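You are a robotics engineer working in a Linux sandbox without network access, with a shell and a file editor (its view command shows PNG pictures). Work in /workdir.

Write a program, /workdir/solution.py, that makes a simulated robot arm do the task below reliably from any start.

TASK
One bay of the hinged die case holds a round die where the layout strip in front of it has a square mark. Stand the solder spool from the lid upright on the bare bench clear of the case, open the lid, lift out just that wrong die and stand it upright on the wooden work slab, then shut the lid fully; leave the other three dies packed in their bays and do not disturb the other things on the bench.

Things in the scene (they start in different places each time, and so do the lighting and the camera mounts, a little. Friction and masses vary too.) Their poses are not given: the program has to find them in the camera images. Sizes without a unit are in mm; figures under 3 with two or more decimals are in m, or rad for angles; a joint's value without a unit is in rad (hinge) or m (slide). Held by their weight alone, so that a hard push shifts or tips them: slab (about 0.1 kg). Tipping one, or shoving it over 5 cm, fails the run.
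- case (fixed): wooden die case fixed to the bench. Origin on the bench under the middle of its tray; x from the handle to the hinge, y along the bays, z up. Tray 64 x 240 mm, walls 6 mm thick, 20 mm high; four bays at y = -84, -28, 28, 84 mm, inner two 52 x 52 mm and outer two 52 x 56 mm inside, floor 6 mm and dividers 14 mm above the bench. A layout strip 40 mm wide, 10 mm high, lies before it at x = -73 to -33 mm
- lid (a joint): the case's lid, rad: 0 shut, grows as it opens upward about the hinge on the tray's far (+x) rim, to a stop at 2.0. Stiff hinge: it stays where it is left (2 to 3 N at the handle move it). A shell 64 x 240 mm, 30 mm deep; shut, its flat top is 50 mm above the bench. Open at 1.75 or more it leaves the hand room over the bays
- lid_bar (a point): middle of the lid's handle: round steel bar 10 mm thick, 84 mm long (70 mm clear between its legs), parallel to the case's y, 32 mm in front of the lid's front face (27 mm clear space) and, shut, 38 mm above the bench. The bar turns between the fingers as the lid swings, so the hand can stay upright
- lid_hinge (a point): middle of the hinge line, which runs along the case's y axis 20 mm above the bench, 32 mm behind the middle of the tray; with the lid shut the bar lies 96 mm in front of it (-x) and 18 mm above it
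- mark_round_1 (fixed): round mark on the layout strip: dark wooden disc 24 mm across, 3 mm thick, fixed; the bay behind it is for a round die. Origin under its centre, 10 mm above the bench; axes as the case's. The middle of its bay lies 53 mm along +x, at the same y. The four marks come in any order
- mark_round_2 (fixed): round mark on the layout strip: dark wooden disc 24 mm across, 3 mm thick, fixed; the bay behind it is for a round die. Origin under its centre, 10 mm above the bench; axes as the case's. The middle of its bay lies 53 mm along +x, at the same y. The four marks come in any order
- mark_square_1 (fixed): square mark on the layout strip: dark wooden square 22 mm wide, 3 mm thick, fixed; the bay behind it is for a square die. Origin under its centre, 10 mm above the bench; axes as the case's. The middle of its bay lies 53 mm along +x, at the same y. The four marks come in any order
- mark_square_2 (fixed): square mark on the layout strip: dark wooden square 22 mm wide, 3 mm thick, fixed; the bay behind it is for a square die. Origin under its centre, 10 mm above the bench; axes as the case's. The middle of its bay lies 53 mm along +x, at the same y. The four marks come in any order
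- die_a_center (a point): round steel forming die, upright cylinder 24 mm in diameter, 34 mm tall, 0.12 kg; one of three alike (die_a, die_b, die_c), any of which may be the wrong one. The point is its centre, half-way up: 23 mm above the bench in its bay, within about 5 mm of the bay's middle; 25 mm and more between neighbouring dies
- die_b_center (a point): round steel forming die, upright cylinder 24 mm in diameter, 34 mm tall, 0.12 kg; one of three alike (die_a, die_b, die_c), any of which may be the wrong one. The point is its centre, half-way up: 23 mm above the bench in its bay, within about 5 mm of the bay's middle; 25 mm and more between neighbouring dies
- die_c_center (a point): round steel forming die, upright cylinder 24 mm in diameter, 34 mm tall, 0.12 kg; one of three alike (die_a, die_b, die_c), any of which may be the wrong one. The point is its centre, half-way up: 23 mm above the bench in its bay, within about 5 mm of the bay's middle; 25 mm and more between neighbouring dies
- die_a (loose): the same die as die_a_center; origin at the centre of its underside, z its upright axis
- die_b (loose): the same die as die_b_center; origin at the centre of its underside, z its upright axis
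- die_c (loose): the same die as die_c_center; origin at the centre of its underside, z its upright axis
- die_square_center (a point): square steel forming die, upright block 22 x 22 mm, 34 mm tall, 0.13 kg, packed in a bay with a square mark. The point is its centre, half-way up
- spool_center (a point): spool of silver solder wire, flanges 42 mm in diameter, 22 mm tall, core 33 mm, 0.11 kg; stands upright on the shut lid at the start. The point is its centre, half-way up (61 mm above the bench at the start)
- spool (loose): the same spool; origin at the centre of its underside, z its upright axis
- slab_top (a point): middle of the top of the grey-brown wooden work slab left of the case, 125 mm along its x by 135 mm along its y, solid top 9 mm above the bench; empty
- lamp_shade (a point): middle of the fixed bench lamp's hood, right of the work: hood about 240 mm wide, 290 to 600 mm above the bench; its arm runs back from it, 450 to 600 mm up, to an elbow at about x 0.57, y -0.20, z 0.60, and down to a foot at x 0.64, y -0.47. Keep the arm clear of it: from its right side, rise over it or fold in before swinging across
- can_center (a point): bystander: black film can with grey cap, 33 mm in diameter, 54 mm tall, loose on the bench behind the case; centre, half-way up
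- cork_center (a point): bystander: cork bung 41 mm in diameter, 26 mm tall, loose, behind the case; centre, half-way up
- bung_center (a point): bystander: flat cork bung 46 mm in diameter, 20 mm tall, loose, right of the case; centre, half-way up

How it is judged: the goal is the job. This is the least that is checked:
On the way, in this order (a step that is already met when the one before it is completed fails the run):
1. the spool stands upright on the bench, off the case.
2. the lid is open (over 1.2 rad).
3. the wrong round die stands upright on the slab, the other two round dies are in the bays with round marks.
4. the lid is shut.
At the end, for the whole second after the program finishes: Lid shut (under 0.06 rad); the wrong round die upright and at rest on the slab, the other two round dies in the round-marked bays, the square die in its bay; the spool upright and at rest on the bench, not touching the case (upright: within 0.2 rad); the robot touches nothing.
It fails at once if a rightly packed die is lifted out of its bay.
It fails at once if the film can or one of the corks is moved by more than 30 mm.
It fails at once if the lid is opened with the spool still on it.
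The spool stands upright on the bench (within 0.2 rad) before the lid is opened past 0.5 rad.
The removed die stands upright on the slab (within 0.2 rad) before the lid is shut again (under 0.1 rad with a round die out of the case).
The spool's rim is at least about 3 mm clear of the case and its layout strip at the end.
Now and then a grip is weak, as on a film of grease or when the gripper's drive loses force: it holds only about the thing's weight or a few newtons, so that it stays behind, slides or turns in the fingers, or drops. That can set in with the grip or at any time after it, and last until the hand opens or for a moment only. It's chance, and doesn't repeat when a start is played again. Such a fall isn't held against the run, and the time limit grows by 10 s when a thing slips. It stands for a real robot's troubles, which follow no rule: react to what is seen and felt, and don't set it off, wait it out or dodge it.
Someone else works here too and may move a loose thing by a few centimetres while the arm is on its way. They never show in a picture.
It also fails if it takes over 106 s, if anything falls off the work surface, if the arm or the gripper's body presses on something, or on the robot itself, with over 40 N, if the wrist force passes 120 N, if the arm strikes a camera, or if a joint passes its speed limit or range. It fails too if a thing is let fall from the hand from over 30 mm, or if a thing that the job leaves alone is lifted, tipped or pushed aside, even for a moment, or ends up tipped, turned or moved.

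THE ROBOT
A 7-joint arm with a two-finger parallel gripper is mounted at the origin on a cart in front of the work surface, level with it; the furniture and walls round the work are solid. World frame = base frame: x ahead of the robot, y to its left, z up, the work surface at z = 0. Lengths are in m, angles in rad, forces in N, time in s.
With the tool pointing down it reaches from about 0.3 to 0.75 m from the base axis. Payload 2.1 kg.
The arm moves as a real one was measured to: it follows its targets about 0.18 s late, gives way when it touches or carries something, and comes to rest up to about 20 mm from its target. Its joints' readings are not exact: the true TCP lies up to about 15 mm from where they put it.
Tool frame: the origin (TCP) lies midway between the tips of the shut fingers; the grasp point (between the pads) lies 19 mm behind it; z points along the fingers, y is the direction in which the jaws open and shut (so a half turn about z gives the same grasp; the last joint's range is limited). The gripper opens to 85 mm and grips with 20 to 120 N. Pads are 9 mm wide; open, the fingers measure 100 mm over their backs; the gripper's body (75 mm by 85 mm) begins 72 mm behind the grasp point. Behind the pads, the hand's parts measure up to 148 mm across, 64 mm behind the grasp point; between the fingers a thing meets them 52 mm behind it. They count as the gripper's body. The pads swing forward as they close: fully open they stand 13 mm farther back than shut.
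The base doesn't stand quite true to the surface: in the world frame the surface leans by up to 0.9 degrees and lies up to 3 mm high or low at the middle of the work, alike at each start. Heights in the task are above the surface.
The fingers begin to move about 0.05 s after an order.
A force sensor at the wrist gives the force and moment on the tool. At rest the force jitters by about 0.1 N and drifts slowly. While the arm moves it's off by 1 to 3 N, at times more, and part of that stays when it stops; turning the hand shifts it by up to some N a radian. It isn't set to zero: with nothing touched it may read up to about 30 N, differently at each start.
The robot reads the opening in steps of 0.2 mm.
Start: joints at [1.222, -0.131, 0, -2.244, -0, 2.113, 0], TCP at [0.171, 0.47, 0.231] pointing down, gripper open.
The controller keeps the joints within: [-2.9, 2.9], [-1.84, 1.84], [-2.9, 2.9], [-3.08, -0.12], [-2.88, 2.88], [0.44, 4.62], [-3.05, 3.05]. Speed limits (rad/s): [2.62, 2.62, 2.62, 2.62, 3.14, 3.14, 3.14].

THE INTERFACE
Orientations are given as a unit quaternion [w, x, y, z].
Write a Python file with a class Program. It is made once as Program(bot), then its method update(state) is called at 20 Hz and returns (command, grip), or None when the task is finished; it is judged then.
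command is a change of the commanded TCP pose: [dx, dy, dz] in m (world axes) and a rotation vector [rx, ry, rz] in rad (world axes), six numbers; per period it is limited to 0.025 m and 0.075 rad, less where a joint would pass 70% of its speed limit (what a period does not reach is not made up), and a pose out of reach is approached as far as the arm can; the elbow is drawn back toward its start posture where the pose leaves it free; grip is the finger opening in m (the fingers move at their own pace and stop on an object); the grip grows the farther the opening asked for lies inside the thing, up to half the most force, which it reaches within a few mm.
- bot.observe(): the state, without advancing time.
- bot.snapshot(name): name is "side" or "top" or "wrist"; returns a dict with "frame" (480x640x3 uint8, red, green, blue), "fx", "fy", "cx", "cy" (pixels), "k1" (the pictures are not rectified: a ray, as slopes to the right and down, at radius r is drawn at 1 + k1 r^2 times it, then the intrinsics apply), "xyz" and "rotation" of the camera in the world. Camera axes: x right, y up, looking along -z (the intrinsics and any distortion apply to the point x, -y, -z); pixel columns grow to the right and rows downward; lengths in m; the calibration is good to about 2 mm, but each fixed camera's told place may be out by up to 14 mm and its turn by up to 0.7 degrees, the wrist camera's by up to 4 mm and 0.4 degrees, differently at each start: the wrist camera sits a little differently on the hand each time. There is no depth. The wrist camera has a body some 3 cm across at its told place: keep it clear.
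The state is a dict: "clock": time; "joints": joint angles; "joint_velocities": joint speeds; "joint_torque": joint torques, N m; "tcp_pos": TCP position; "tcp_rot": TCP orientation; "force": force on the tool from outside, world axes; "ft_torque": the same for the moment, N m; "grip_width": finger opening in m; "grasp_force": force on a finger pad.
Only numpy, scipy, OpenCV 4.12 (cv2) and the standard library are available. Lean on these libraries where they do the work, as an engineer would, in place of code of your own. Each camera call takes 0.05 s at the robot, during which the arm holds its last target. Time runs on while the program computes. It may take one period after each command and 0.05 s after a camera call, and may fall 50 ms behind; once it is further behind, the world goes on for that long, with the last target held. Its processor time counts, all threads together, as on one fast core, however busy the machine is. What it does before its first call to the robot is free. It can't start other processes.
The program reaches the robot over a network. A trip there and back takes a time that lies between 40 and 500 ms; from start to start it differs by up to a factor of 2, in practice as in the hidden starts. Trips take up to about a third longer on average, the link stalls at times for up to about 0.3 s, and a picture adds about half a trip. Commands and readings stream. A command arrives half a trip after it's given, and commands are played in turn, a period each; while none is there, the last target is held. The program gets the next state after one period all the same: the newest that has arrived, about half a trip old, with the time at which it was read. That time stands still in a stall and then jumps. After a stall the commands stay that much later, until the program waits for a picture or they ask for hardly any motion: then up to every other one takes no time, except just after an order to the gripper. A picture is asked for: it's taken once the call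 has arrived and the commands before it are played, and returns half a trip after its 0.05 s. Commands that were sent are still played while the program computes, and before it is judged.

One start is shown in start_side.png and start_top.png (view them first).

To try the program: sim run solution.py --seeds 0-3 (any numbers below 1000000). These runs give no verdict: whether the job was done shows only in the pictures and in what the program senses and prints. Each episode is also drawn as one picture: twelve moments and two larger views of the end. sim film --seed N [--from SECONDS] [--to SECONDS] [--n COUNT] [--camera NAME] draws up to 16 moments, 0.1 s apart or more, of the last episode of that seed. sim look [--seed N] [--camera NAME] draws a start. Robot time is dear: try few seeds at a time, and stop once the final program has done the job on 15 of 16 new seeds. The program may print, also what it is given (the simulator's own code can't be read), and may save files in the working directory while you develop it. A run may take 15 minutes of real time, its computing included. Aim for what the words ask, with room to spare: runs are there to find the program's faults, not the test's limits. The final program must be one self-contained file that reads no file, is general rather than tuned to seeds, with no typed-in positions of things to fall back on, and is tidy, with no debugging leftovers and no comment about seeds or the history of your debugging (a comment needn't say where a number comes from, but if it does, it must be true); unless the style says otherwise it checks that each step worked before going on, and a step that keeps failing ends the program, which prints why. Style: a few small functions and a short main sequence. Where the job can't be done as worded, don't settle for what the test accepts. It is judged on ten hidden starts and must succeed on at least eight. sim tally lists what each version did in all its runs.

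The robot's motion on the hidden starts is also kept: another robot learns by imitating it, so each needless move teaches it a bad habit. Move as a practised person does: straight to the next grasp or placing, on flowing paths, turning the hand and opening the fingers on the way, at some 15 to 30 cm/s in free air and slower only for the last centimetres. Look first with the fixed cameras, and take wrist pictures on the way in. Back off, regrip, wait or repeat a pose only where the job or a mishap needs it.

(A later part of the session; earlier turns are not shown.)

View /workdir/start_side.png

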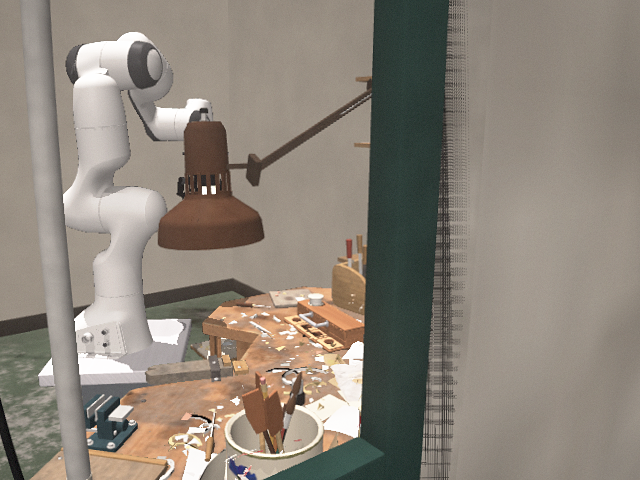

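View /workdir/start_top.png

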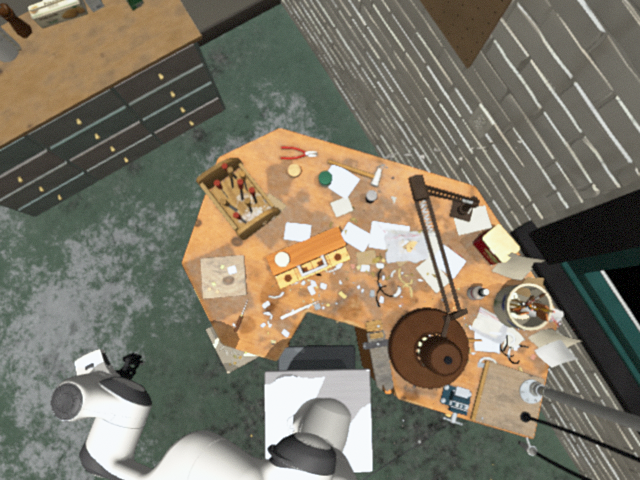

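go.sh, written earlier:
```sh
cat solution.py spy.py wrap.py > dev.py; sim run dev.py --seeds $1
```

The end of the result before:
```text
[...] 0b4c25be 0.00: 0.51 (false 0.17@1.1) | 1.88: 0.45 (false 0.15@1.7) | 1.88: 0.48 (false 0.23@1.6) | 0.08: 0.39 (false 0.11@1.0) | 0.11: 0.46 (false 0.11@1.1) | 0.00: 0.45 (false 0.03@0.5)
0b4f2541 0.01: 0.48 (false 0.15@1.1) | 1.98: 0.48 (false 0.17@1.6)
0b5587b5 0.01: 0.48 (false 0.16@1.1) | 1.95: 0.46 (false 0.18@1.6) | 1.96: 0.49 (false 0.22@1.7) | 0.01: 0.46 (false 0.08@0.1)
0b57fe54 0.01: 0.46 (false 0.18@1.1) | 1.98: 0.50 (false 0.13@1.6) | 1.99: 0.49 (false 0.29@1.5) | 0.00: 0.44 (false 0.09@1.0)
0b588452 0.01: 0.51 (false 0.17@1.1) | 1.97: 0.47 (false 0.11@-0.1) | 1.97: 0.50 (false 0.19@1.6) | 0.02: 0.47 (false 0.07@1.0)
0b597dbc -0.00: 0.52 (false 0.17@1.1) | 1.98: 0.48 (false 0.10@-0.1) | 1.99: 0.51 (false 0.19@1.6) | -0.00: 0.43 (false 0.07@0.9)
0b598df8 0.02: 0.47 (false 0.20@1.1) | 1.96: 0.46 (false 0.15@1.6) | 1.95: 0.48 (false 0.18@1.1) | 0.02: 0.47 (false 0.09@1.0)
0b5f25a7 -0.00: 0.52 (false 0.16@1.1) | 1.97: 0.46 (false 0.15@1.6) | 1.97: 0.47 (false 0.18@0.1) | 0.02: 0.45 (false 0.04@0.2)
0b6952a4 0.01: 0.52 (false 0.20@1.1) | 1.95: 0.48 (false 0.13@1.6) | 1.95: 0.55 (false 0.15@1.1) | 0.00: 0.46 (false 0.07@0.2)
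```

```bash
cd /workdir && cat -n solution.py | sed -n 1,340p
```

```bash
cd /workdir && cat -n solution.py | sed -n 340,700p
```

```text
     1	"""Takes the wrongly packed round die out of the die case.
     2	
     3	The top camera gives the rough layout. Wrist pictures on the way in are fitted with the
     4	things' silhouettes, which puts each target in the arm's own frame just before it is needed.
     5	"""
     6	from collections import deque, namedtuple
     7	from functools import cached_property
     8	
     9	import cv2
    10	import numpy as np
    11	from scipy.ndimage import uniform_filter1d
    12	from scipy.optimize import least_squares
    13	from scipy.spatial.transform import Rotation as Rot
    14	
    15	cv2.setNumThreads(1)
    16	
    17	
    18	class Failure(Exception):
    19	    """The job cannot go on."""
    20	
    21	
    22	# ---------------------------------------------------------------- shapes
    23	# A pose is [x, y, z, roll, pitch, yaw, lid angle]. A shape is a list of convex parts:
    24	# (corners, +1 if redder than its surroundings or -1 if greyer, whether it swings with the lid).
    25	BAYS = (-.084, -.028, .028, .084)
    26	MARK_X, LID_TOP, BAY_FLOOR, SLAB_TOP = -.053, .050, .006, .009
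    27	HINGE, BAR = np.array([.032, 0, .020]), np.array([-.064, 0, .038])
    28	UP = np.array([0, 0, 1.])
    29	
    30	
    31	def box(xs, ys, zs):
    32	    return np.array([(x, y, z) for x in xs for y in ys for z in zs], float)
    33	
    34	
    35	def cylinder(radius, ends, at=(0, 0, 0), axis=2):
    36	    turn = np.linspace(0, 2 * np.pi, 24, endpoint=False)
    37	    rims = [(radius * np.cos(a), radius * np.sin(a), end) for a in turn for end in ends]
    38	    return np.roll(rims, axis - 2, axis=1) + at
    39	
    40	
    41	def mark(y, square):
    42	    if square:
    43	        return [(box((-.011, .011), (-.011, .011), (.010, .013)) + (MARK_X, y, 0), 1, False)]
    44	    return [(cylinder(.012, (.010, .013), (MARK_X, y, 0)), 1, False)]
    45	
    46	
    47	LID = [(box((-.032, .032), (-.12, .12), (.020, LID_TOP)), 1, True)]
    48	HANDLE = [(cylinder(.005, (-.042, .042), BAR, axis=1), -1, True)] + [
    49	    (cylinder(.005, (0, .028), BAR + (0, y, 0), axis=0), -1, True) for y in (-.040, .040)]
    50	MARKS = [part for y in BAYS for part in mark(y, False)]
    51	DIVIDERS = [(box((-.026, .026), (y - .002, y + .002), (BAY_FLOOR, .014)), 1, False) for y in (-.056, 0, .056)]
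    52	SHUT_CASE, OPEN_CASE = LID + HANDLE + MARKS, HANDLE + MARKS + DIVIDERS
    53	SPOOL = [(cylinder(.021, ends), -1, False) for ends in ((0, .022), (.022,))]
    54	ROUND_DIE = [(cylinder(.012, (0, .034)), -1, False), (cylinder(.0115, (.034,)), -1, False)]
    55	LYING_DIE = [(cylinder(.012, (-.017, .017), (0, 0, .012), axis=0), -1, False)]
    56	SQUARE_DIE = [(box((-r, r), (-r, r), zs), -1, False) for r, zs in ((.011, (0, .034)), (.0105, (.034,)))]
    57	SLAB = [(box((-.0625, .0625), (-.0675, .0675), (0, SLAB_TOP)), -1, False)]
    58	
    59	
    60	def rotation(quat):
    61	    return Rot.from_quat(np.roll(quat, -1))
    62	
    63	
    64	def pose_at(point, yaw=0.):
    65	    return np.r_[point, 0, 0, yaw, 0]
    66	
    67	
    68	def with_lid(case, angle):
    69	    return np.r_[case[:6], angle]
    70	
    71	
    72	def to_world(pose, points, on_lid=False):
    73	    swung = Rot.from_rotvec([0, pose[6], 0]).apply(points - HINGE) + HINGE
    74	    points = np.where(np.asarray(on_lid)[..., None], swung, points)
    75	    return Rot.from_euler("xyz", pose[3:6]).apply(points) + pose[:3]
    76	
    77	
    78	def to_local(pose, points):
    79	    return Rot.from_euler("xyz", pose[3:6]).apply(points - pose[:3], inverse=True)
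    80	
    81	
    82	def gap_to(pose, points, half, middle=(0, 0)):
    83	    """Distance from points to a rectangle, seen from above; negative inside it."""
    84	    over = np.abs(to_local(pose, points)[..., :2] - middle) - half
    85	    return np.linalg.norm(np.maximum(over, 0), axis=-1) + np.minimum(over.max(axis=-1), 0)
    86	
    87	
    88	def gap_to_case(case, points):
    89	    return gap_to(case, points, (.0525, .12), (-.0205, 0))
    90	
    91	
    92	def gap_to_slab(slab, points):
    93	    return gap_to(slab, points, (.0625, .0675))
    94	
    95	
    96	# ---------------------------------------------------------------- fitting shapes to pictures
    97	Sighting = namedtuple("Sighting", "score place yaw")
    98	
    99	
   100	def sample(image, pixels, outside=0):
   101	    return cv2.remap(image, pixels.astype(np.float32), None, cv2.INTER_LINEAR, borderValue=outside)
   102	
   103	
   104	class View:
   105	    """A picture as redness, log(R/G), which shadows leave alone, with its camera model."""
   106	
   107	    def __init__(self, shot, mount_error=(0, 0, 0)):
   108	        self.rgb, self.k1 = shot["frame"], shot["k1"]
   109	        self.axes = rotation(shot["rotation"]).as_matrix() * (1, -1, -1)
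   110	        self.eye = shot["xyz"] + self.axes @ mount_error
   111	        self.focal, self.centre = np.array([shot["fx"], shot["fy"]]), np.array([shot["cx"], shot["cy"]])
   112	        rgb = self.rgb.astype(np.float32) + 6
   113	        self.red = cv2.GaussianBlur(np.log(rgb[..., 0] / rgb[..., 1]), (0, 0), .8)
   114	        black = cv2.blur(rgb[..., 0], (3, 3)) < 32
   115	        self.red[cv2.dilate(black.astype(np.uint8), np.ones((3, 3))) > 0] = np.nan
   116	
   117	    @cached_property
   118	    def grain(self):
   119	        """Direction of the local edge, light or dark, as (cos, sin) of twice its normal; short where faint."""
   120	        log = np.log(self.rgb.astype(np.float32) + 6)
   121	        vivid = cv2.GaussianBlur(3 * log - 2 * log.mean(axis=2, keepdims=True), (0, 0), .8)
   122	        du, dv = (cv2.Sobel(vivid, -1, *order, scale=1 / 8) for order in ((1, 0), (0, 1)))
   123	        uu, vv, uv = (cv2.GaussianBlur(cv2.transform(product, np.ones((1, 3))), (0, 0), .8)
   124	                      for product in (du * du, dv * dv, du * dv))
   125	        return np.dstack([uu - vv, 2 * uv]) / (uu + vv + .0017)[..., None]
   126	
   127	    @cached_property
   128	    def saturation(self):
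   129	        """Colour saturation, 0 to 255; the grey fingers count as coloured."""
   130	        fingers = cv2.dilate(cv2.erode(np.isnan(self.red).astype(np.uint8), np.ones((7, 7))), np.ones((25, 25)))
   131	        return np.maximum(cv2.cvtColor(cv2.blur(self.rgb, (3, 3)), cv2.COLOR_RGB2HSV)[..., 1], 255 * fingers)
   132	
   133	    def pixels(self, points):
   134	        ray = (points - self.eye) @ self.axes
   135	        slope = ray[..., :2] / ray[..., 2:]
   136	        return self.centre + self.focal * slope * (1 + self.k1 * (slope ** 2).sum(-1, keepdims=True))
   137	
   138	    def plan(self, centre, reach, step):
   139	        """A level grid round a point, and the redness seen there."""
   140	        ticks = np.arange(-round(reach / step), round(reach / step) + 1) * step
   141	        grid = centre + np.stack(np.meshgrid(ticks, ticks, [0], indexing="ij"), -1)[:, :, 0]
   142	        return grid, sample(self.red, self.pixels(grid), np.nan)
   143	
   144	
   145	def outline(view, shape, pose):
   146	    """Points on a shape's silhouettes, their normals in the picture (toward grey) and their lid flags."""
   147	    points, normals, on_lid = [], [], []
   148	    for corners, sign, swings in shape:
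   149	        seen = view.pixels(to_world(pose, corners, swings))
   150	        hull = cv2.convexHull(seen.astype(np.float32), returnPoints=False).ravel()
   151	        hull = np.r_[hull, hull[0]]
   152	        run = np.r_[0, np.cumsum(np.linalg.norm(np.diff(corners[hull], axis=0), axis=1))]
   153	        at = np.arange(.001, run[-1], max(.003, run[-1] / 100))
   154	        side = np.diff(seen[hull], axis=0)[np.searchsorted(run, at) - 1]
   155	        points.append(np.column_stack([np.interp(at, run, c) for c in corners[hull].T]))
   156	        normals.append(sign * side[:, ::-1] * (1, -1) / np.linalg.norm(side, axis=1, keepdims=True))
   157	        on_lid.append(np.full(len(at), swings))
   158	    return np.vstack(points), np.vstack(normals), np.concatenate(on_lid)
   159	
   160	
   161	def edge_drop(view, pixels, normals, reach=0):
   162	    """Fall in redness across each outline point, at offsets of up to `reach` pixels."""
   163	    offsets = np.arange(-reach - 1.5, reach + 1.6, .5)
   164	    profile = sample(view.red, pixels[:, None] + normals[:, None] * offsets[:, None], np.nan)
   165	    return offsets[3:-3], np.nan_to_num(profile[:, :-6] - profile[:, 6:])
   166	
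   167	
   168	def match(view, shape, pose):
   169	    """How well a shape's outline runs along edges: near 1 if all of it does, 0 if none."""
   170	    points, normals, on_lid = outline(view, shape, pose)
   171	    pixels = view.pixels(to_world(pose, points, on_lid))
   172	    across, along = (edge_drop(view, pixels, way)[1] for way in (normals, normals[:, ::-1] * (1, -1)))
   173	    return np.mean(np.tanh(across / .1) * (1 - 2 * along ** 2 / (across ** 2 + along ** 2 + 1e-3)))
   174	
   175	
   176	def search(view, shape, guess, reach, turns=(0,), step=.002):
   177	    """Best pose of a shape within `reach` of a guess, trying the given turns."""
   178	    corners = np.vstack([part[0] for part in shape])
   179	    centre = guess[:3] + UP * corners[:, 2].mean()
   180	    half = round((np.linalg.norm(corners[:, :2], axis=1).max() + .03) / step)
   181	    grid, red = view.plan(centre, reach + half * step, step)
   182	    red = np.maximum(red, .1)  # all greys count alike
   183	    slope = np.nan_to_num(np.dstack(np.gradient(cv2.GaussianBlur(red, (0, 0), 1))))
   184	    slope /= np.linalg.norm(slope, axis=2, keepdims=True) + .03
   185	    found = []
   186	    for turn in turns:
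   187	        pose = guess + pose_at((0, 0, 0), turn)
   188	        points, normals, on_lid = outline(view, shape, pose)
   189	        ray = to_world(pose, points, on_lid) - view.eye
   190	        spots = view.eye + ray * (centre[2] - view.eye[2]) / ray[:, 2:]
   191	        cells = np.clip(np.round((spots - centre)[:, :2] / step).astype(int) + half, 0, 2 * half)
   192	        template = np.zeros((2 * half + 1, 2 * half + 1, 2), np.float32)
   193	        np.add.at(template, tuple(cells.T), -normals @ view.axes[:2, :2].T)
   194	        _, score, _, (col, row) = cv2.minMaxLoc(cv2.matchTemplate(slope, template, cv2.TM_CCORR))
   195	        pose[:2] = grid[row + half, col + half, :2]
   196	        found.append((score, pose))
   197	    return max(found, key=lambda hit: hit[0])[1]
   198	
   199	
   200	def refine(view, shape, guess, doubt, reaches=(8, 4, 2)):
   201	    """Pull a shape's outline onto the edges near it. `doubt` is the guess's spread, 0 where it is fixed."""
   202	    free = np.diag(doubt)[:, np.array(doubt) > 0]
   203	    change = np.zeros(free.shape[1])
   204	    for reach in reaches:
   205	        pose = guess + free @ change
   206	        points, normals, on_lid = outline(view, shape, pose)
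   207	        pixels = view.pixels(to_world(pose, points, on_lid))
   208	        offsets, drop = edge_drop(view, pixels, normals, reach)
   209	        sure = drop.max(axis=1) > .07
   210	        peak = np.maximum(drop - .7 * drop.max(axis=1, keepdims=True), 0)[sure]
   211	        edges = pixels[sure] + normals[sure] * (peak @ offsets / peak.sum(axis=1))[:, None]
   212	
   213	        def misfit(change):
   214	            seen = view.pixels(to_world(guess + free @ change, points, on_lid))[sure]
   215	            miss = ((seen - edges) * normals[sure]).sum(axis=1) / max(reach / 3, 1)
   216	            return np.r_[np.sign(miss) * np.sqrt(np.log1p(miss ** 2)), change]
   217	
   218	        change = least_squares(misfit, change, max_nfev=6).x
   219	    return guess + free @ change
   220	
   221	
   222	def along_grain(view, pixels, normals):
   223	    """How well rows of outline pixels run along the picture's grain: near 1 if all of a row does, 0 by chance."""
   224	    wanted = np.column_stack([normals[:, 0] ** 2 - normals[:, 1] ** 2, 2 * normals.prod(axis=1)])
   225	    return np.tensordot(sample(view.grain, pixels), wanted) / len(normals)
   226	
   227	
   228	def trace(view, shape, places, yaw):
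   229	    """Which of some neighbouring places best shows a grey thing with that outline."""
   230	    points, normals, _ = outline(view, shape, pose_at(places.mean(axis=0), yaw))
   231	    points = Rot.from_euler("z", yaw).apply(points)
   232	    scores = along_grain(view, view.pixels(points + places[:, None]), normals)
   233	    inside = sample(view.saturation, view.pixels(points[::3] * .7 + points.mean(axis=0) * .3 + places[:, None]))
   234	    scores *= np.mean(inside < (80 if shape is SPOOL else 30), axis=1) ** 2  # the spool is cream, the dies steel
   235	    return Sighting(scores.max(), places[scores.argmax()], yaw)
   236	
   237	
   238	def lid_score(view, case):
   239	    """How well lid and handle fit, by colour and by grain, since the bench behind the handle may be as grey as it."""
   240	    points, normals, on_lid = outline(view, HANDLE, case)
   241	    handle = along_grain(view, view.pixels(to_world(case, points, on_lid))[None], normals)[0]
   242	    return (handle + match(view, LID + HANDLE, case)) / 2
   243	
   244	
   245	def mount_error(shot, state):
   246	    """Shift of the wrist camera, in its own axes, that puts the open pads' corners where they are seen."""
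   247	    view, gap = View(shot), state["grip_width"] / 2
   248	    tips = state["tcp_pos"] + rotation(state["tcp_rot"]).apply([(-.0038, gap, -.013), (-.0038, -gap, -.013)])
   249	    corners = []
   250	    for (u, v), inward in zip(view.pixels(tips).astype(int), (1, -1)):
   251	        patch = cv2.resize(view.rgb[v - 20:v + 30, u - 20:u + 20].max(axis=2), None, fx=4, fy=4)
   252	        black, floor = np.percentile(patch, (4, 40))
   253	        _, blobs, stats, _ = cv2.connectedComponentsWithStats((patch <= .6 * black + .4 * floor).astype(np.uint8))
   254	        rows, cols = np.nonzero(blobs == 1 + stats[1:, cv2.CC_STAT_AREA].argmax())
   255	        face = inward * (inward * cols[rows < rows.min() + 24]).max()
   256	        corners.append(np.array([u, v]) - 20.375 + np.array([face, rows.min() - 1.5]) / 4)
   257	    fit = least_squares(lambda shift: (view.pixels(tips - view.axes @ shift) - corners).ravel(), np.zeros(3))
   258	    return fit.x if np.abs(fit.fun).max() < 2 and np.linalg.norm(fit.x) < .008 else np.zeros(3)
   259	
   260	
   261	# ---------------------------------------------------------------- finding the things
   262	def bare_spot(view, case, slab, step=.003):
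   263	    """A clean patch of bench between case and slab for the spool, with room for the loose slab to shift."""
   264	    middle = (to_world(case, np.array([MARK_X, .12, 0])) + slab[:3]) / 2
   265	    grid, red = view.plan(middle, .09, step)
   266	    clean = (np.abs(red - cv2.medianBlur(red, 5)) < .06) & (red > .15)
   267	    room = cv2.distanceTransform(clean.astype(np.uint8), cv2.DIST_L2, 5).ravel() * step
   268	    spots = grid.reshape(-1, 3)
   269	    off = np.linalg.norm(spots - middle, axis=1)
   270	    merit = (3 * np.minimum(gap_to_case(case, spots), .04) + np.minimum(gap_to_slab(slab, spots), .068)
   271	             + 1.5 * np.minimum(room, .024) - .1 * off)
   272	    return spots[np.argmax(merit - (off > .05))]
   273	
   274	
   275	class Scene:
   276	    """Where things are. All else is kept in the case's frame, so each new fit of the case carries it along."""
   277	
   278	    def __init__(self, top):
   279	        """Search the work area for the case, then its lid for the spool and the bench to its left for the slab."""
   280	        case = search(top, SHUT_CASE, pose_at((.5, 0, 0)), .2, np.arange(-.6, .9, .06), .003)
   281	        self.case = case = refine(top, SHUT_CASE, case, (.01, .01, 0, 0, 0, .1, 0), (2, 1))
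   282	        spool = search(top, SPOOL, pose_at(self.at(UP * LID_TOP)), .11, step=.003)
   283	        slab = search(top, SLAB, pose_at(self.at((0, .3, 0))), .17, np.arange(-.75, .76, .1), .003)
   284	        for name, shape, pose in (("case", SHUT_CASE, case), ("spool", SPOOL, spool), ("slab", SLAB, slab)):
   285	            if match(top, shape, pose) < .2:
   286	                raise Failure(f"the top camera does not show the {name}")
   287	        self.spool, self.spot = to_local(case, spool[:3]), to_local(case, bare_spot(top, case, slab))
   288	        self.slab_middle, self.slab_yaw = to_local(case, slab[:3]), slab[5]
   289	        self.packed, self.rough = [], True
   290	
   291	    def at(self, point):
   292	        return to_world(self.case, np.array(point))
   293	
   294	    def bar(self, angle):
   295	        return to_world(with_lid(self.case, angle), BAR, True)
   296	
   297	    @property
   298	    def slab(self):
   299	        return pose_at(self.at(self.slab_middle), self.slab_yaw)
   300	
   301	    def floor(self, points):
   302	        """Height of what a thing would stand on at points of the case's frame."""
   303	        x, y = points[..., 0], points[..., 1]
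   304	        on_slab = gap_to_slab(self.slab, self.at(points)) < -.008
   305	        on_bench, on_strip = (np.abs(y) > .12) | (x > .032) | (x < -.073), x < -.032
   306	        return np.select([on_slab, on_bench, on_strip], [self.slab_middle[2] + SLAB_TOP, 0, .010],
   307	                         LID_TOP if self.case[6] < 1.2 else BAY_FLOOR)
   308	
   309	    def see_case(self, view, lid_doubt=0.):
   310	        """Fit the case to a wrist picture."""
   311	        case, doubt = self.case, (.005, .005, .005, .002, .002, .01, lid_doubt)
   312	        if self.rough:
   313	            case, doubt = search(view, SHUT_CASE, case, .05), (.02, .02, .015, .005, .005, .05, 0)
   314	        case = refine(view, SHUT_CASE if case[6] < 1.2 else OPEN_CASE, case, doubt)
   315	        if max(match(view, MARKS, case), match(view, HANDLE, case)) > .25:
   316	            self.case, self.rough = case, False
   317	        elif self.rough:
   318	            raise Failure("the wrist camera does not show the case")
   319	
   320	    def see_lid(self, view, lowest, highest):
   321	        """Fit the case and its lid, trying the given angles before all others; gives the fit's score."""
   322	        before, fits = self.case, []
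   323	        for angles in (np.unique(np.arange(lowest, highest + .01, .025).clip(0, 2)), np.arange(0, 2.01, .025)):
   324	            self.case = max((with_lid(before, angle) for angle in angles), key=lambda case: lid_score(view, case))
   325	            self.see_case(view, lid_doubt=.1)
   326	            fits.append((lid_score(view, self.case), self.case))
   327	            if fits[-1][0] > .35:
   328	                break
   329	        score, self.case = max(fits, key=lambda fit: fit[0])
   330	        return score
   331	
   332	    def see_slab(self, view):
   333	        """Fit the slab to a wrist picture; says whether it was made out."""
   334	        slab = search(view, SLAB, self.slab, .06, np.arange(-.35, .36, .07), .003)
   335	        slab = refine(view, SLAB, slab, (.02, .02, .005, 0, 0, .1, 0))
   336	        seen = match(view, SLAB, slab) > .2
   337	        if seen:
   338	            self.slab_middle, self.slab_yaw = to_local(self.case, slab[:3]), slab[5]
   339	        return seen
   340
```

```text
   340	
   341	    def find(self, view, shape, near, reach, turns=(0,)):
   342	        """Best sighting of a thing, other than the packed dies, round a point; places are in the case's frame."""
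   343	        step = .001 if reach < .02 else .002
   344	        ticks = np.arange(-reach, reach + step / 2, step)
   345	        strips = np.array_split(ticks, len(ticks) // 40 + 1)
   346	        hits = [Sighting(0, self.at(near), 0)]
   347	        for places in (box(xs, ys, [0]) + (*near[:2], 0) for xs in strips for ys in strips):
   348	            places[:, 2] = self.floor(places)
   349	            for y in self.packed:
   350	                places = places[np.hypot(places[:, 0], places[:, 1] - y) > .02]
   351	            hits += [trace(view, shape, self.at(places), self.case[5] + turn) for turn in turns if len(places)]
   352	        best = max(hits, key=lambda hit: hit.score)
   353	        best = best._replace(place=to_local(self.case, best.place))
   354	        return best if step == .001 else self.find(view, shape, best.place, .004, turns)
   355	
   356	    def foot_yaw(self, view, die):
   357	        """Direction in which the underside of a lying die points: the end with the dark groove."""
   358	        def darkest(yaw):
   359	            ridge = box(np.linspace(.008, .014, 13), (-.004, 0, .004), [.0235])
   360	            pixels = view.pixels(to_world(pose_at(self.at(die.place), yaw), ridge)).reshape(13, 3, 2)
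   361	            return sample(view.rgb, pixels).mean(axis=(1, 2)).min()
   362	
   363	        return min(die.yaw, die.yaw + np.pi, key=darkest)
   364	
   365	    def wrong_die(self, view):
   366	        """Place of the round die in a square-marked bay. The other three are noted as packed."""
   367	        def squareness(y):
   368	            return match(view, mark(y, True), self.case) - match(view, mark(y, False), self.case)
   369	
   370	        def roundness(y):
   371	            return (self.find(view, ROUND_DIE, (0, y, 0), .012).score
   372	                    - self.find(view, SQUARE_DIE, (0, y, 0), .008, np.arange(-.75, .76, .125)).score)
   373	
   374	        wrong = max(sorted(BAYS, key=squareness)[2:], key=roundness)
   375	        self.packed = [y for y in BAYS if y != wrong]
   376	        return np.array([0, wrong, BAY_FLOOR])
   377	
   378	
   379	# ---------------------------------------------------------------- moving
   380	PERIOD, CRUISE, ACCELERATION, TURN_RATE = .05, .28, .7, 1.3
   381	SAG = np.array([.007, 0, .002])  # coming down, the arm ends short of its target by this: outward, sideways, up
   382	FINGER_FLEX = 6.3e-5  # m per N by which a gripped thing reads too narrow
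   383	
   384	
   385	class Arm:
   386	    """Follows paths with the tool down, but for its `angles`: a lean about the jaws' axis and a yaw.
   387	
   388	    Its moves are generators of (command, grip).
   389	    """
   390	
   391	    def __init__(self, bot):
   392	        self.bot, self.state = bot, bot.observe()
   393	        self.aim = self.sent = self.tcp
   394	        self.sent_turn = rotation(self.state["tcp_rot"])
   395	        self.angles, self.grip = np.array([0, self.sent_turn.as_euler("xyz")[2]]), self.state["grip_width"]
   396	        self.trim, self.trail, self.clock = SAG, deque([self.aim] * 9, maxlen=9), None
   397	        self.mount_error = mount_error(bot.snapshot("wrist"), self.state)
   398	
   399	    @property
   400	    def tcp(self):
   401	        return self.state["tcp_pos"]
   402	
   403	    @property
   404	    def held_width(self):
   405	        return self.state["grip_width"] + FINGER_FLEX * self.state["grasp_force"]
   406	
   407	    def empty(self):
   408	        return self.held_width < self.grip + .001
   409	
   410	    def look(self):
   411	        return View(self.bot.snapshot("wrist"), self.mount_error)
   412	
   413	    def step(self, aim, angles, free):
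   414	        """One period. While coming straight down in free air, the error off the path is trimmed out."""
   415	        outward = Rot.from_euler("z", np.arctan2(aim[1], aim[0]))
   416	        self.trail.append(aim)
   417	        low, high = np.min(self.trail, axis=0), np.max(self.trail, axis=0)
   418	        travel = (high - low)[:2].max()
   419	        if travel > .05:
   420	            self.trim = self.trim + .15 * (SAG - self.trim)
   421	        elif free and travel < .008 and aim[2] == low[2] and self.state["clock"] != self.clock:
   422	            error = np.clip(np.clip(self.tcp, low, high) - self.tcp, -.006, .006) * (1, 1, 0)
   423	            self.trim = np.clip(self.trim + .1 * outward.apply(error, inverse=True), SAG - .012, SAG + .012)
   424	        self.aim, self.angles, self.clock = aim, angles, self.state["clock"]
   425	        move = aim + outward.apply(self.trim) - self.sent
   426	        move *= min(1, .022 / (np.linalg.norm(move) + 1e-9))
   427	        turn = (Rot.from_euler("xyz", [np.pi, *angles]) * self.sent_turn.inv()).as_rotvec()
   428	        turn *= min(1, .072 / (np.linalg.norm(turn) + 1e-9))
   429	        self.sent, self.sent_turn = self.sent + move, Rot.from_rotvec(turn) * self.sent_turn
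   430	        yield np.r_[move, turn], self.grip
   431	
   432	    def hold(self, seconds, until=lambda: False, free=False):
   433	        for _ in range(round(seconds / PERIOD)):
   434	            if until():
   435	                return
   436	            yield from self.step(self.aim, self.angles, free)
   437	
   438	    def glide(self, corners, yaw=None, opening=None, lean=0., speed=CRUISE, landing=0., free=True,
   439	              until=lambda: False):
   440	        """Flow through rounded corners, turning and setting the fingers on the way.
   441	
   442	        `landing` is the speed of the last 15 mm.
   443	        """
   444	        corners = np.vstack([self.aim, corners])
   445	        run = np.r_[0, np.cumsum(np.linalg.norm(np.diff(corners, axis=0), axis=1) + 1e-6)]
   446	        length, first = run[-1], self.angles
   447	        along = np.linspace(0, length, int(length / .001) + 2)
   448	        path = np.column_stack([np.interp(along, run, c) for c in corners.T])
   449	        path = np.pad(path, ((18, 18), (0, 0)), "reflect", reflect_type="odd")
   450	        path = uniform_filter1d(path, 37, axis=0)[18:-18]
   451	        turn = np.array([lean, first[1] if yaw is None else yaw]) - first
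   452	        speed = min(speed, TURN_RATE * length / (np.linalg.norm(turn) + 1e-9))
   453	        done, pace = 0, .02
   454	        while done < length and not until():
   455	            brake = np.sqrt(landing ** 2 + 2 * ACCELERATION * max(length - done - .015 * (landing > 0), 0))
   456	            pace = min(pace + ACCELERATION * PERIOD, speed, brake)
   457	            done = min(done + pace * PERIOD, length)
   458	            if opening and done >= min(.08, length):
   459	                self.grip = opening
   460	            aim = np.array([np.interp(done, along, c) for c in path.T])
   461	            yield from self.step(aim, first + turn * done / length, free)
   462	
   463	    def hop(self, point, clear, yaw, opening):
   464	        """Cross over to a point, first rising to its height or to `clear`."""
   465	        high = max(point[2], clear)
   466	        arch = [np.r_[self.aim[:2], high], np.r_[point[:2], high]] if self.aim[2] < high - .005 else []
   467	        yield from self.glide(arch + [point], yaw, opening)
   468	
   469	    def grasp(self, point, yaw, width, squeeze, lean=0.):
   470	        """Come down on a point and close; says whether a thing that wide is firmly held."""
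   471	        above = np.r_[point[:2], np.clip(point[2] + .045, self.aim[2] - .04, self.aim[2])]
   472	        yield from self.glide([above, point], yaw, lean=lean, speed=.15, landing=.06)
   473	        yield from self.hold(1.2, lambda: np.all(np.abs(self.tcp - point) < (.0035, .0035, .015)), free=True)
   474	        self.grip = width - squeeze
   475	        yield from self.hold(1, lambda: self.state["grasp_force"] > 15)
   476	        yield from self.hold(.05)
   477	        return self.state["grasp_force"] > 10 and -.001 < self.held_width - width < .002
   478	
   479	    def set_down(self, point):
   480	        """Lower what is held until the surface near `point` bears it."""
   481	        hanging = self.state["force"][2]
   482	        yield from self.glide([point - UP * .02], lean=self.angles[0], speed=.035, free=False,
   483	                              until=lambda: self.state["force"][2] > hanging + 4 or self.empty())
   484	
   485	    def release(self, opening):
   486	        """Stop pressing and let go."""
   487	        self.aim, self.grip = np.r_[self.aim[:2], self.tcp[2]], opening
   488	        yield from self.hold(.15)
   489	
   490	
   491	# ---------------------------------------------------------------- the job
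   492	TRIES = 7
   493	SEEN, FOUND, SURE = .42, .53, .65  # least scores: of a thing where it should be, of one searched for, beyond doubt
   494	SEARCH, SURVEY = .14, .08  # how far round, and from how much higher up, a lost thing is looked for
   495	# `tips` is the fingertips' height over the thing's underside, `leeway` how far from its place it is first looked for.
   496	Thing = namedtuple("Thing", "name shape width opening tips leeway carry is_placed")
   497	
   498	
   499	def carry_spool(arm, scene, tips):
   500	    """Bring the held spool to just over its spot on the bench; gives the hand's goal."""
   501	    start, goal = to_local(scene.case, arm.aim), scene.at(scene.spot + UP * tips)
   502	    over_lid = [start[:2]] + [(start[0], .12)] * int(start[1] < .1) + [scene.spot[:2]]
   503	    corners = [scene.at((x, y, LID_TOP + tips + .028)) for x, y in over_lid]
   504	    yield from arm.glide(corners + [goal + UP * .012], speed=.24, landing=.05, until=arm.empty)
   505	    return goal
   506	
   507	
   508	def spool_is_placed(scene, place):
   509	    gaps = gap_to_case(scene.case, scene.at(place)), gap_to_slab(scene.slab, scene.at(place)) + .008
   510	    return min(gaps) > .03 and np.linalg.norm(place - scene.spot) < .05
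   511	
   512	
   513	def carry_die(arm, scene, tips):
   514	    """Bring the held die over the packed ones to just over the middle of the slab; gives the hand's goal."""
   515	    start, slab = to_local(scene.case, arm.aim), scene.slab_middle
   516	    ys = [start[1]] + [.125] * int(start[1] < .125)
   517	    over_case = [(np.interp(y, (start[1], slab[1]), (start[0], slab[0])), y, .066 + tips) for y in ys]
   518	    yield from arm.glide(scene.at(over_case + [slab + UP * (SLAB_TOP + tips + .035)]), speed=.24, until=arm.empty)
   519	    if not arm.empty() and not scene.see_slab(arm.look()):
   520	        print("The slab is hard to make out; going by where it was last seen.")
   521	    goal = scene.at(scene.slab_middle + UP * (SLAB_TOP + tips))
   522	    yield from arm.glide([goal + UP * .025, goal + UP * .012], landing=.05, until=arm.empty)
   523	    return goal
   524	
   525	
   526	def die_is_placed(scene, place):
   527	    return gap_to_slab(scene.slab, scene.at(place)) < -.025
   528	
   529	
   530	def transfer(arm, scene, thing, place, yaw):
   531	    """Grasp a standing thing, carry it and set it down; says whether it is then seen standing where it belongs."""
   532	    if (yield from arm.grasp(scene.at(place + UP * thing.tips), yaw, thing.width, .008)):
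   533	        goal = yield from thing.carry(arm, scene, thing.tips)
   534	        yield from arm.set_down(goal)
   535	        if not arm.empty():
   536	            yield from arm.release(thing.width + .021)
   537	            seen = scene.find(arm.look(), thing.shape, to_local(scene.case, arm.tcp), .012)
   538	            if seen.score > SEEN and thing.is_placed(scene, seen.place):
   539	                return True
   540	    print(f"The {thing.name} was not held or does not stand right; trying again.")
   541	    arm.grip = thing.opening
   542	    return False
   543	
   544	
   545	def right_die(arm, scene, view, near, standing_score):
   546	    """If the die lies on its side near a point, pick it up there and lean the hand over to stand it on the slab."""
   547	    turns = np.arange(0, np.pi, .2)
   548	    if gap_to_slab(scene.slab, scene.at(near)) < .05:
   549	        scene.see_slab(view)
   550	    die = scene.find(view, LYING_DIE, near, SEARCH, turns)
   551	    if die.score < max(FOUND, standing_score):
   552	        return False
   553	    print("The die has fallen over; standing it up.")
   554	    outward = np.arctan2(*scene.at(die.place)[1::-1])
   555	    yaw = outward + np.clip((scene.foot_yaw(view, die) - outward + np.pi) % (2 * np.pi) - np.pi, -2.9, 2.9)
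   556	    yield from arm.hop(scene.at(die.place + UP * .09), 0, yaw, .044)
   557	    die = scene.find(arm.look(), LYING_DIE, die.place, .018, turns)
   558	    if (yield from arm.grasp(scene.at(die.place + UP * .005), yaw, .024, .008, lean=-.3)):
   559	        sideways = np.arctan2(*scene.slab[1::-1]) + np.pi / 2
   560	        yield from arm.hop(scene.slab[:3] + UP * .11, 0, sideways, None)
   561	        scene.see_slab(arm.look())
   562	        goal = scene.slab[:3] + UP * (SLAB_TOP + .015)
   563	        yield from arm.glide([goal + UP * .02], lean=1.2, speed=.04)
   564	        yield from arm.set_down(goal)
   565	    yield from arm.release(.05)
   566	    yield from arm.glide([arm.aim + UP * .05], lean=arm.angles[0], speed=.1)
   567	    yield from arm.glide([arm.aim + UP * .05], speed=.04)
   568	    return True
   569	
   570	
   571	def move_thing(arm, scene, thing, place, yaw, clear=0.):
   572	    """Pick a thing up near `place` and stand it where it belongs, fetching it again if it slips."""
   573	    for attempt in range(TRIES):
   574	        yield from arm.hop(scene.at(place + UP * .082), 0 if attempt else clear, yaw, thing.opening)
   575	        view = arm.look()
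   576	        scene.see_case(view)
   577	        seen = scene.find(view, thing.shape, place, SEARCH if attempt else thing.leeway)
   578	        may_lie = attempt and thing.shape is ROUND_DIE and seen.score < SURE
   579	        if may_lie and (yield from right_die(arm, scene, view, place, seen.score)):
   580	            place = np.r_[to_local(scene.case, arm.aim)[:2], SLAB_TOP]
   581	            continue
   582	        if seen.score < (FOUND if attempt else SEEN):
   583	            if place[2] == SURVEY:
   584	                raise Failure(f"the {thing.name} is nowhere to be seen standing")
   585	            place = np.r_[place[:2], SURVEY]
   586	            continue
   587	        if thing.is_placed(scene, seen.place):
   588	            return
   589	        under_hand, place = np.linalg.norm((seen.place - place)[:2]) < .065, seen.place
   590	        if under_hand:
   591	            if (yield from transfer(arm, scene, thing, place, yaw)):
   592	                return
   593	            place = np.r_[to_local(scene.case, arm.tcp)[:2], place[2]]
   594	    raise Failure(f"the {thing.name} could not be stood in its place")
   595	
   596	
   597	def swing_lid(arm, scene, toward, is_done):
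   598	    """Swing the lid by its bar, aiming a little far as the arm gives; gives the picture that shows it done."""
   599	    across = scene.case[5] + np.pi / 2
   600	    for _ in range(TRIES):
   601	        hover = scene.bar(scene.case[6]) + UP * .04
   602	        yield from arm.glide([np.r_[arm.aim[:2], min(arm.aim[2] + .07, hover[2])], hover], across, opening=.03)
   603	        view = arm.look()
   604	        if not scene.see_lid(view, scene.case[6] - .05, scene.case[6] + .05):
   605	            raise Failure("the wrist camera does not show the lid's handle")
   606	        if is_done(scene.case[6]):
   607	            return view
   608	        arc = np.array([scene.bar(angle) - UP * .015 for angle in np.linspace(scene.case[6], toward, 40)])
   609	        if (yield from arm.grasp(arc[0], across, .010, .0025)):
   610	            yield from arm.glide(arc, speed=.15, landing=.06, free=False, until=arm.empty)
   611	            yield from arm.hold(.2, arm.empty)
   612	        yield from arm.release(.03)
   613	        view = arm.look()
   614	        if scene.see_lid(view, toward - .3, toward + .4) and is_done(scene.case[6]):
   615	            return view
   616	        print(f"The lid stayed at {scene.case[6]:.2f} rad; trying again.")
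   617	    raise Failure("the lid could not be swung all the way")
   618	
   619	
   620	def job(arm, top):
   621	    scene = Scene(top)
   622	    spool = Thing("spool", SPOOL, .041, .068, .005, .045, carry_spool, spool_is_placed)
   623	    die = Thing("die", ROUND_DIE, .024, .040, .018, .016, carry_die, die_is_placed)
   624	    yield from move_thing(arm, scene, spool, scene.spool, scene.case[5] + np.pi / 2)
   625	    view = yield from swing_lid(arm, scene, 1.96, lambda angle: angle > 1.78)
   626	    yield from move_thing(arm, scene, die, scene.wrong_die(view), scene.case[5], clear=arm.aim[2] + .045)
   627	    yield from swing_lid(arm, scene, -.14, lambda angle: angle < .03)
   628	    yield from arm.glide([arm.aim + UP * .07])
   629	    print(f"Done: spool on the bench, wrong die on the slab, lid at {scene.case[6]:.3f} rad.")
   630	
   631	
   632	class Program:
   633	    def __init__(self, bot):
   634	        top = View(bot.snapshot("top"))
   635	        self.arm = Arm(bot)
   636	        self.steps = job(self.arm, top)
   637	
   638	    def update(self, state):
   639	        self.arm.state = state
   640	        try:
   641	            return next(self.steps, None)
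   642	        except Failure as why:
   643	            print("Stopped:", why)
   644	            return None
```

```bash
cd /workdir && python3 - <<'E'
s=open('solution.py').read()
def rep(a,b):
    global s
    assert s.count(a)==1,a
    s=s.replace(a,b)
rep('''        before, fits = self.case, []
        for angles in (np.unique(np.arange(lowest, highest + .01, .025).clip(0, 2)), np.arange(0, 2.01, .025)):
            self.case = max((with_lid(before, angle) for angle in angles), key=lambda case: lid_score(view, case))
            self.see_case(view, lid_doubt=.1)
            fits.append((lid_score(view, self.case), self.case))
            if fits[-1][0] > .35:
                break
        score, self.case = max(fits, key=lambda fit: fit[0])
        return score
''','''        def fit(case, angles):
            self.case = max((with_lid(case, angle) for angle in angles), key=lambda case: lid_score(view, case))
            self.see_case(view, lid_doubt=.1)
            return lid_score(view, self.case), self.case

        before = self.case
        best = fit(before, np.unique(np.arange(lowest, highest + .01, .025).clip(0, 2)))
        if best[0] < .35:
            other = fit(before, np.arange(0, 2.01, .025))
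            best = other if other[0] > best[0] + .08 else best
        score, self.case = best
        return score
''')
rep('''        if not scene.see_lid(view, scene.case[6] - .05, scene.case[6] + .05):
            raise Failure("the wrist camera does not show the lid's handle")
        if is_done(scene.case[6]):
''','''        score = scene.see_lid(view, scene.case[6] - .05, scene.case[6] + .05)
        if score < LID_FAINT:
            raise Failure("the wrist camera does not show the lid's handle")
        if score > LID_SEEN and is_done(scene.case[6]):
''')
rep('''toward - .3, toward + .4) and is_done''','''toward - .3, toward + .4) > LID_SEEN and is_done''')
rep('''SEARCH, SURVEY =''','''LID_FAINT, LID_SEEN = .12, .22  # least scores of the lid: to reach for its bar, to take its angle as proven
SEARCH, SURVEY =''')
rep('''    def grasp(self, point, yaw, width, squeeze, lean=0.):''','''    def grasp(self, point, yaw, width, squeeze, lean=0.):''')
rep('''and -.001 < self.held_width - width < .002''','''and -width * .08 < self.held_width - width < .002''')
rep('''speed = min(speed, TURN_RATE * length / (np.linalg.norm(turn) + 1e-9))''','''turned_by = .9 * length  # the hand is steady for the picture that follows
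        speed = min(speed, TURN_RATE * turned_by / (np.linalg.norm(turn) + 1e-9))''')
rep('''first + turn * done / length, free''','''first + turn * min(done / turned_by, 1), free''')
open('solution.py','w').write(s)
E
grep -n "held_width\|39\.\|grasp" spy.py | head; ls logs | tail -30
```

```text
13:_after(Arm, 'grasp', lambda s, r, p, *a: print('%.1f' % s.state['clock'], 'GRASP', r, _f(s.tcp - p), 'w', _f(s.held_width), 'f %.0f' % s.state['grasp_force'], 'trim', _f(s.trim)), True)
14:_after(Arm, 'set_down', lambda s, r, p, *a: print('%.1f' % s.state['clock'], 'DOWN', _f(s.tcp - p), _f(s.held_width)), True)
0b2b5334.pkl
0b369a62.pkl
0b3c6d09.pkl
0b4c25be.pkl
0b4f2541.pkl
0b5587b5.pkl
0b57fe54.pkl
0b588452.pkl
0b597dbc.pkl
0b598df8.pkl
0b5f25a7.pkl
0b6952a4.pkl
```

```bash
cd /workdir && python3 - <<'E'
s=open('solution.py').read()
def rep(a,b):
    global s
    assert s.count(a)==1,a
    s=s.replace(a,b)
rep('''    def grasp(self, point, yaw, width, squeeze, lean=0.):
        """Come down on a point and close; says whether a thing that wide is firmly held."""''','''    def grasp(self, point, yaw, width, squeeze, slack=.001, lean=0.):
        """Come down on a point and close; says whether a thing that wide, or `slack` less, is firmly held."""''')
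rep("-width * .08 <","-slack <")
rep('"name shape width opening','"name shape width slack opening')
rep("thing.width, .008)):","thing.width, .008, thing.slack)):")
rep("SPOOL, .041, .068","SPOOL, .041, .004, .068")
rep("ROUND_DIE, .024, .040","ROUND_DIE, .024, .001, .040")
open('solution.py','w').write(s)
E
awk 'length>120' solution.py; sh go.sh 100 2>&1 | tail -50
```

```text
seed 100: ran (26.32 s, 0.45 s of it while the program computed)
  peaks (forces smoothed over 0.04 s; joint_speed as a share of its limit): {'wrist_N': 15.79, 'joint_speed': 0.61}
  printed:
      case [511.2  13.4   3.9  -7.8   0.1 255.7   0. ]
      find spool [-5.4 23.3 50. ] 0.81 0.26
    4.7 GRASP True [ 3.1 -0.5  1.6] w 39.0 f 60 trim [10.1 -1.7  2. ]
    7.1 DOWN [ 1.5 -1.3  0.6] 38.9
      find spool [-64.2 169.8  -0. ] 0.90 0.26
      case [509.7  15.4   4.4 -10.1  -0.5 262.4  18.7]
      marks 0.27 handle 0.51
    10.2 GRASP True [-0.2 -0.1  0.6] w 9.5 f 25 trim [ 6.  -1.3  2. ]
      case [ 509.7   13.8    5.1  -11.5   -1.5  257.8 1969. ]
      marks 0.47 handle 0.32
      find round [-5. 75.  6.] 0.17 0.26
      find square [-2. 76.  6.] 0.14 0.38
      find round [  2. -82.   6.] 0.49 0.26
      find square [  1. -82.   6.] 0.75 0.26
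      wrong 0.084 [ 0.25 -0.29 -0.21  0.21]
      case [ 511.1   14.6    5.9  -12.6   -2.6  247.3 1969. ]
      find round [-3. 88.  6.] 0.69 0.25
    15.6 GRASP True [-0.3  0.3  1.3] w 24.1 f 62 trim [ 1.  -0.5  2. ]
      slab [-19.6 288.1   3.7] 0.37
    18.3 DOWN [-2.   1.8 -0.8] 24.2
      find round [-19.8 292.   12.7] 0.64 0.25
      case [ 511.2   11.3    5.6  -13.7   -3.   250.3 1973.8]
      marks 0.48 handle 0.40
    21.9 GRASP True [ 0.7 -0.7 -1.9] w 9.7 f 26 trim [4.8 0.1 2. ]
      case [509.5  17.8   4.2 -16.2  -3.5 259.3  10.6]
      marks 0.22 handle 0.49
    Done: spool on the bench, wrong die on the slab, lid at 0.011 rad.
    log /workdir/logs/0b3c6d09.pkl t 24.8167
seed 100 drawn, picture: /workdir/pics/film_26_100.png
1 run
```

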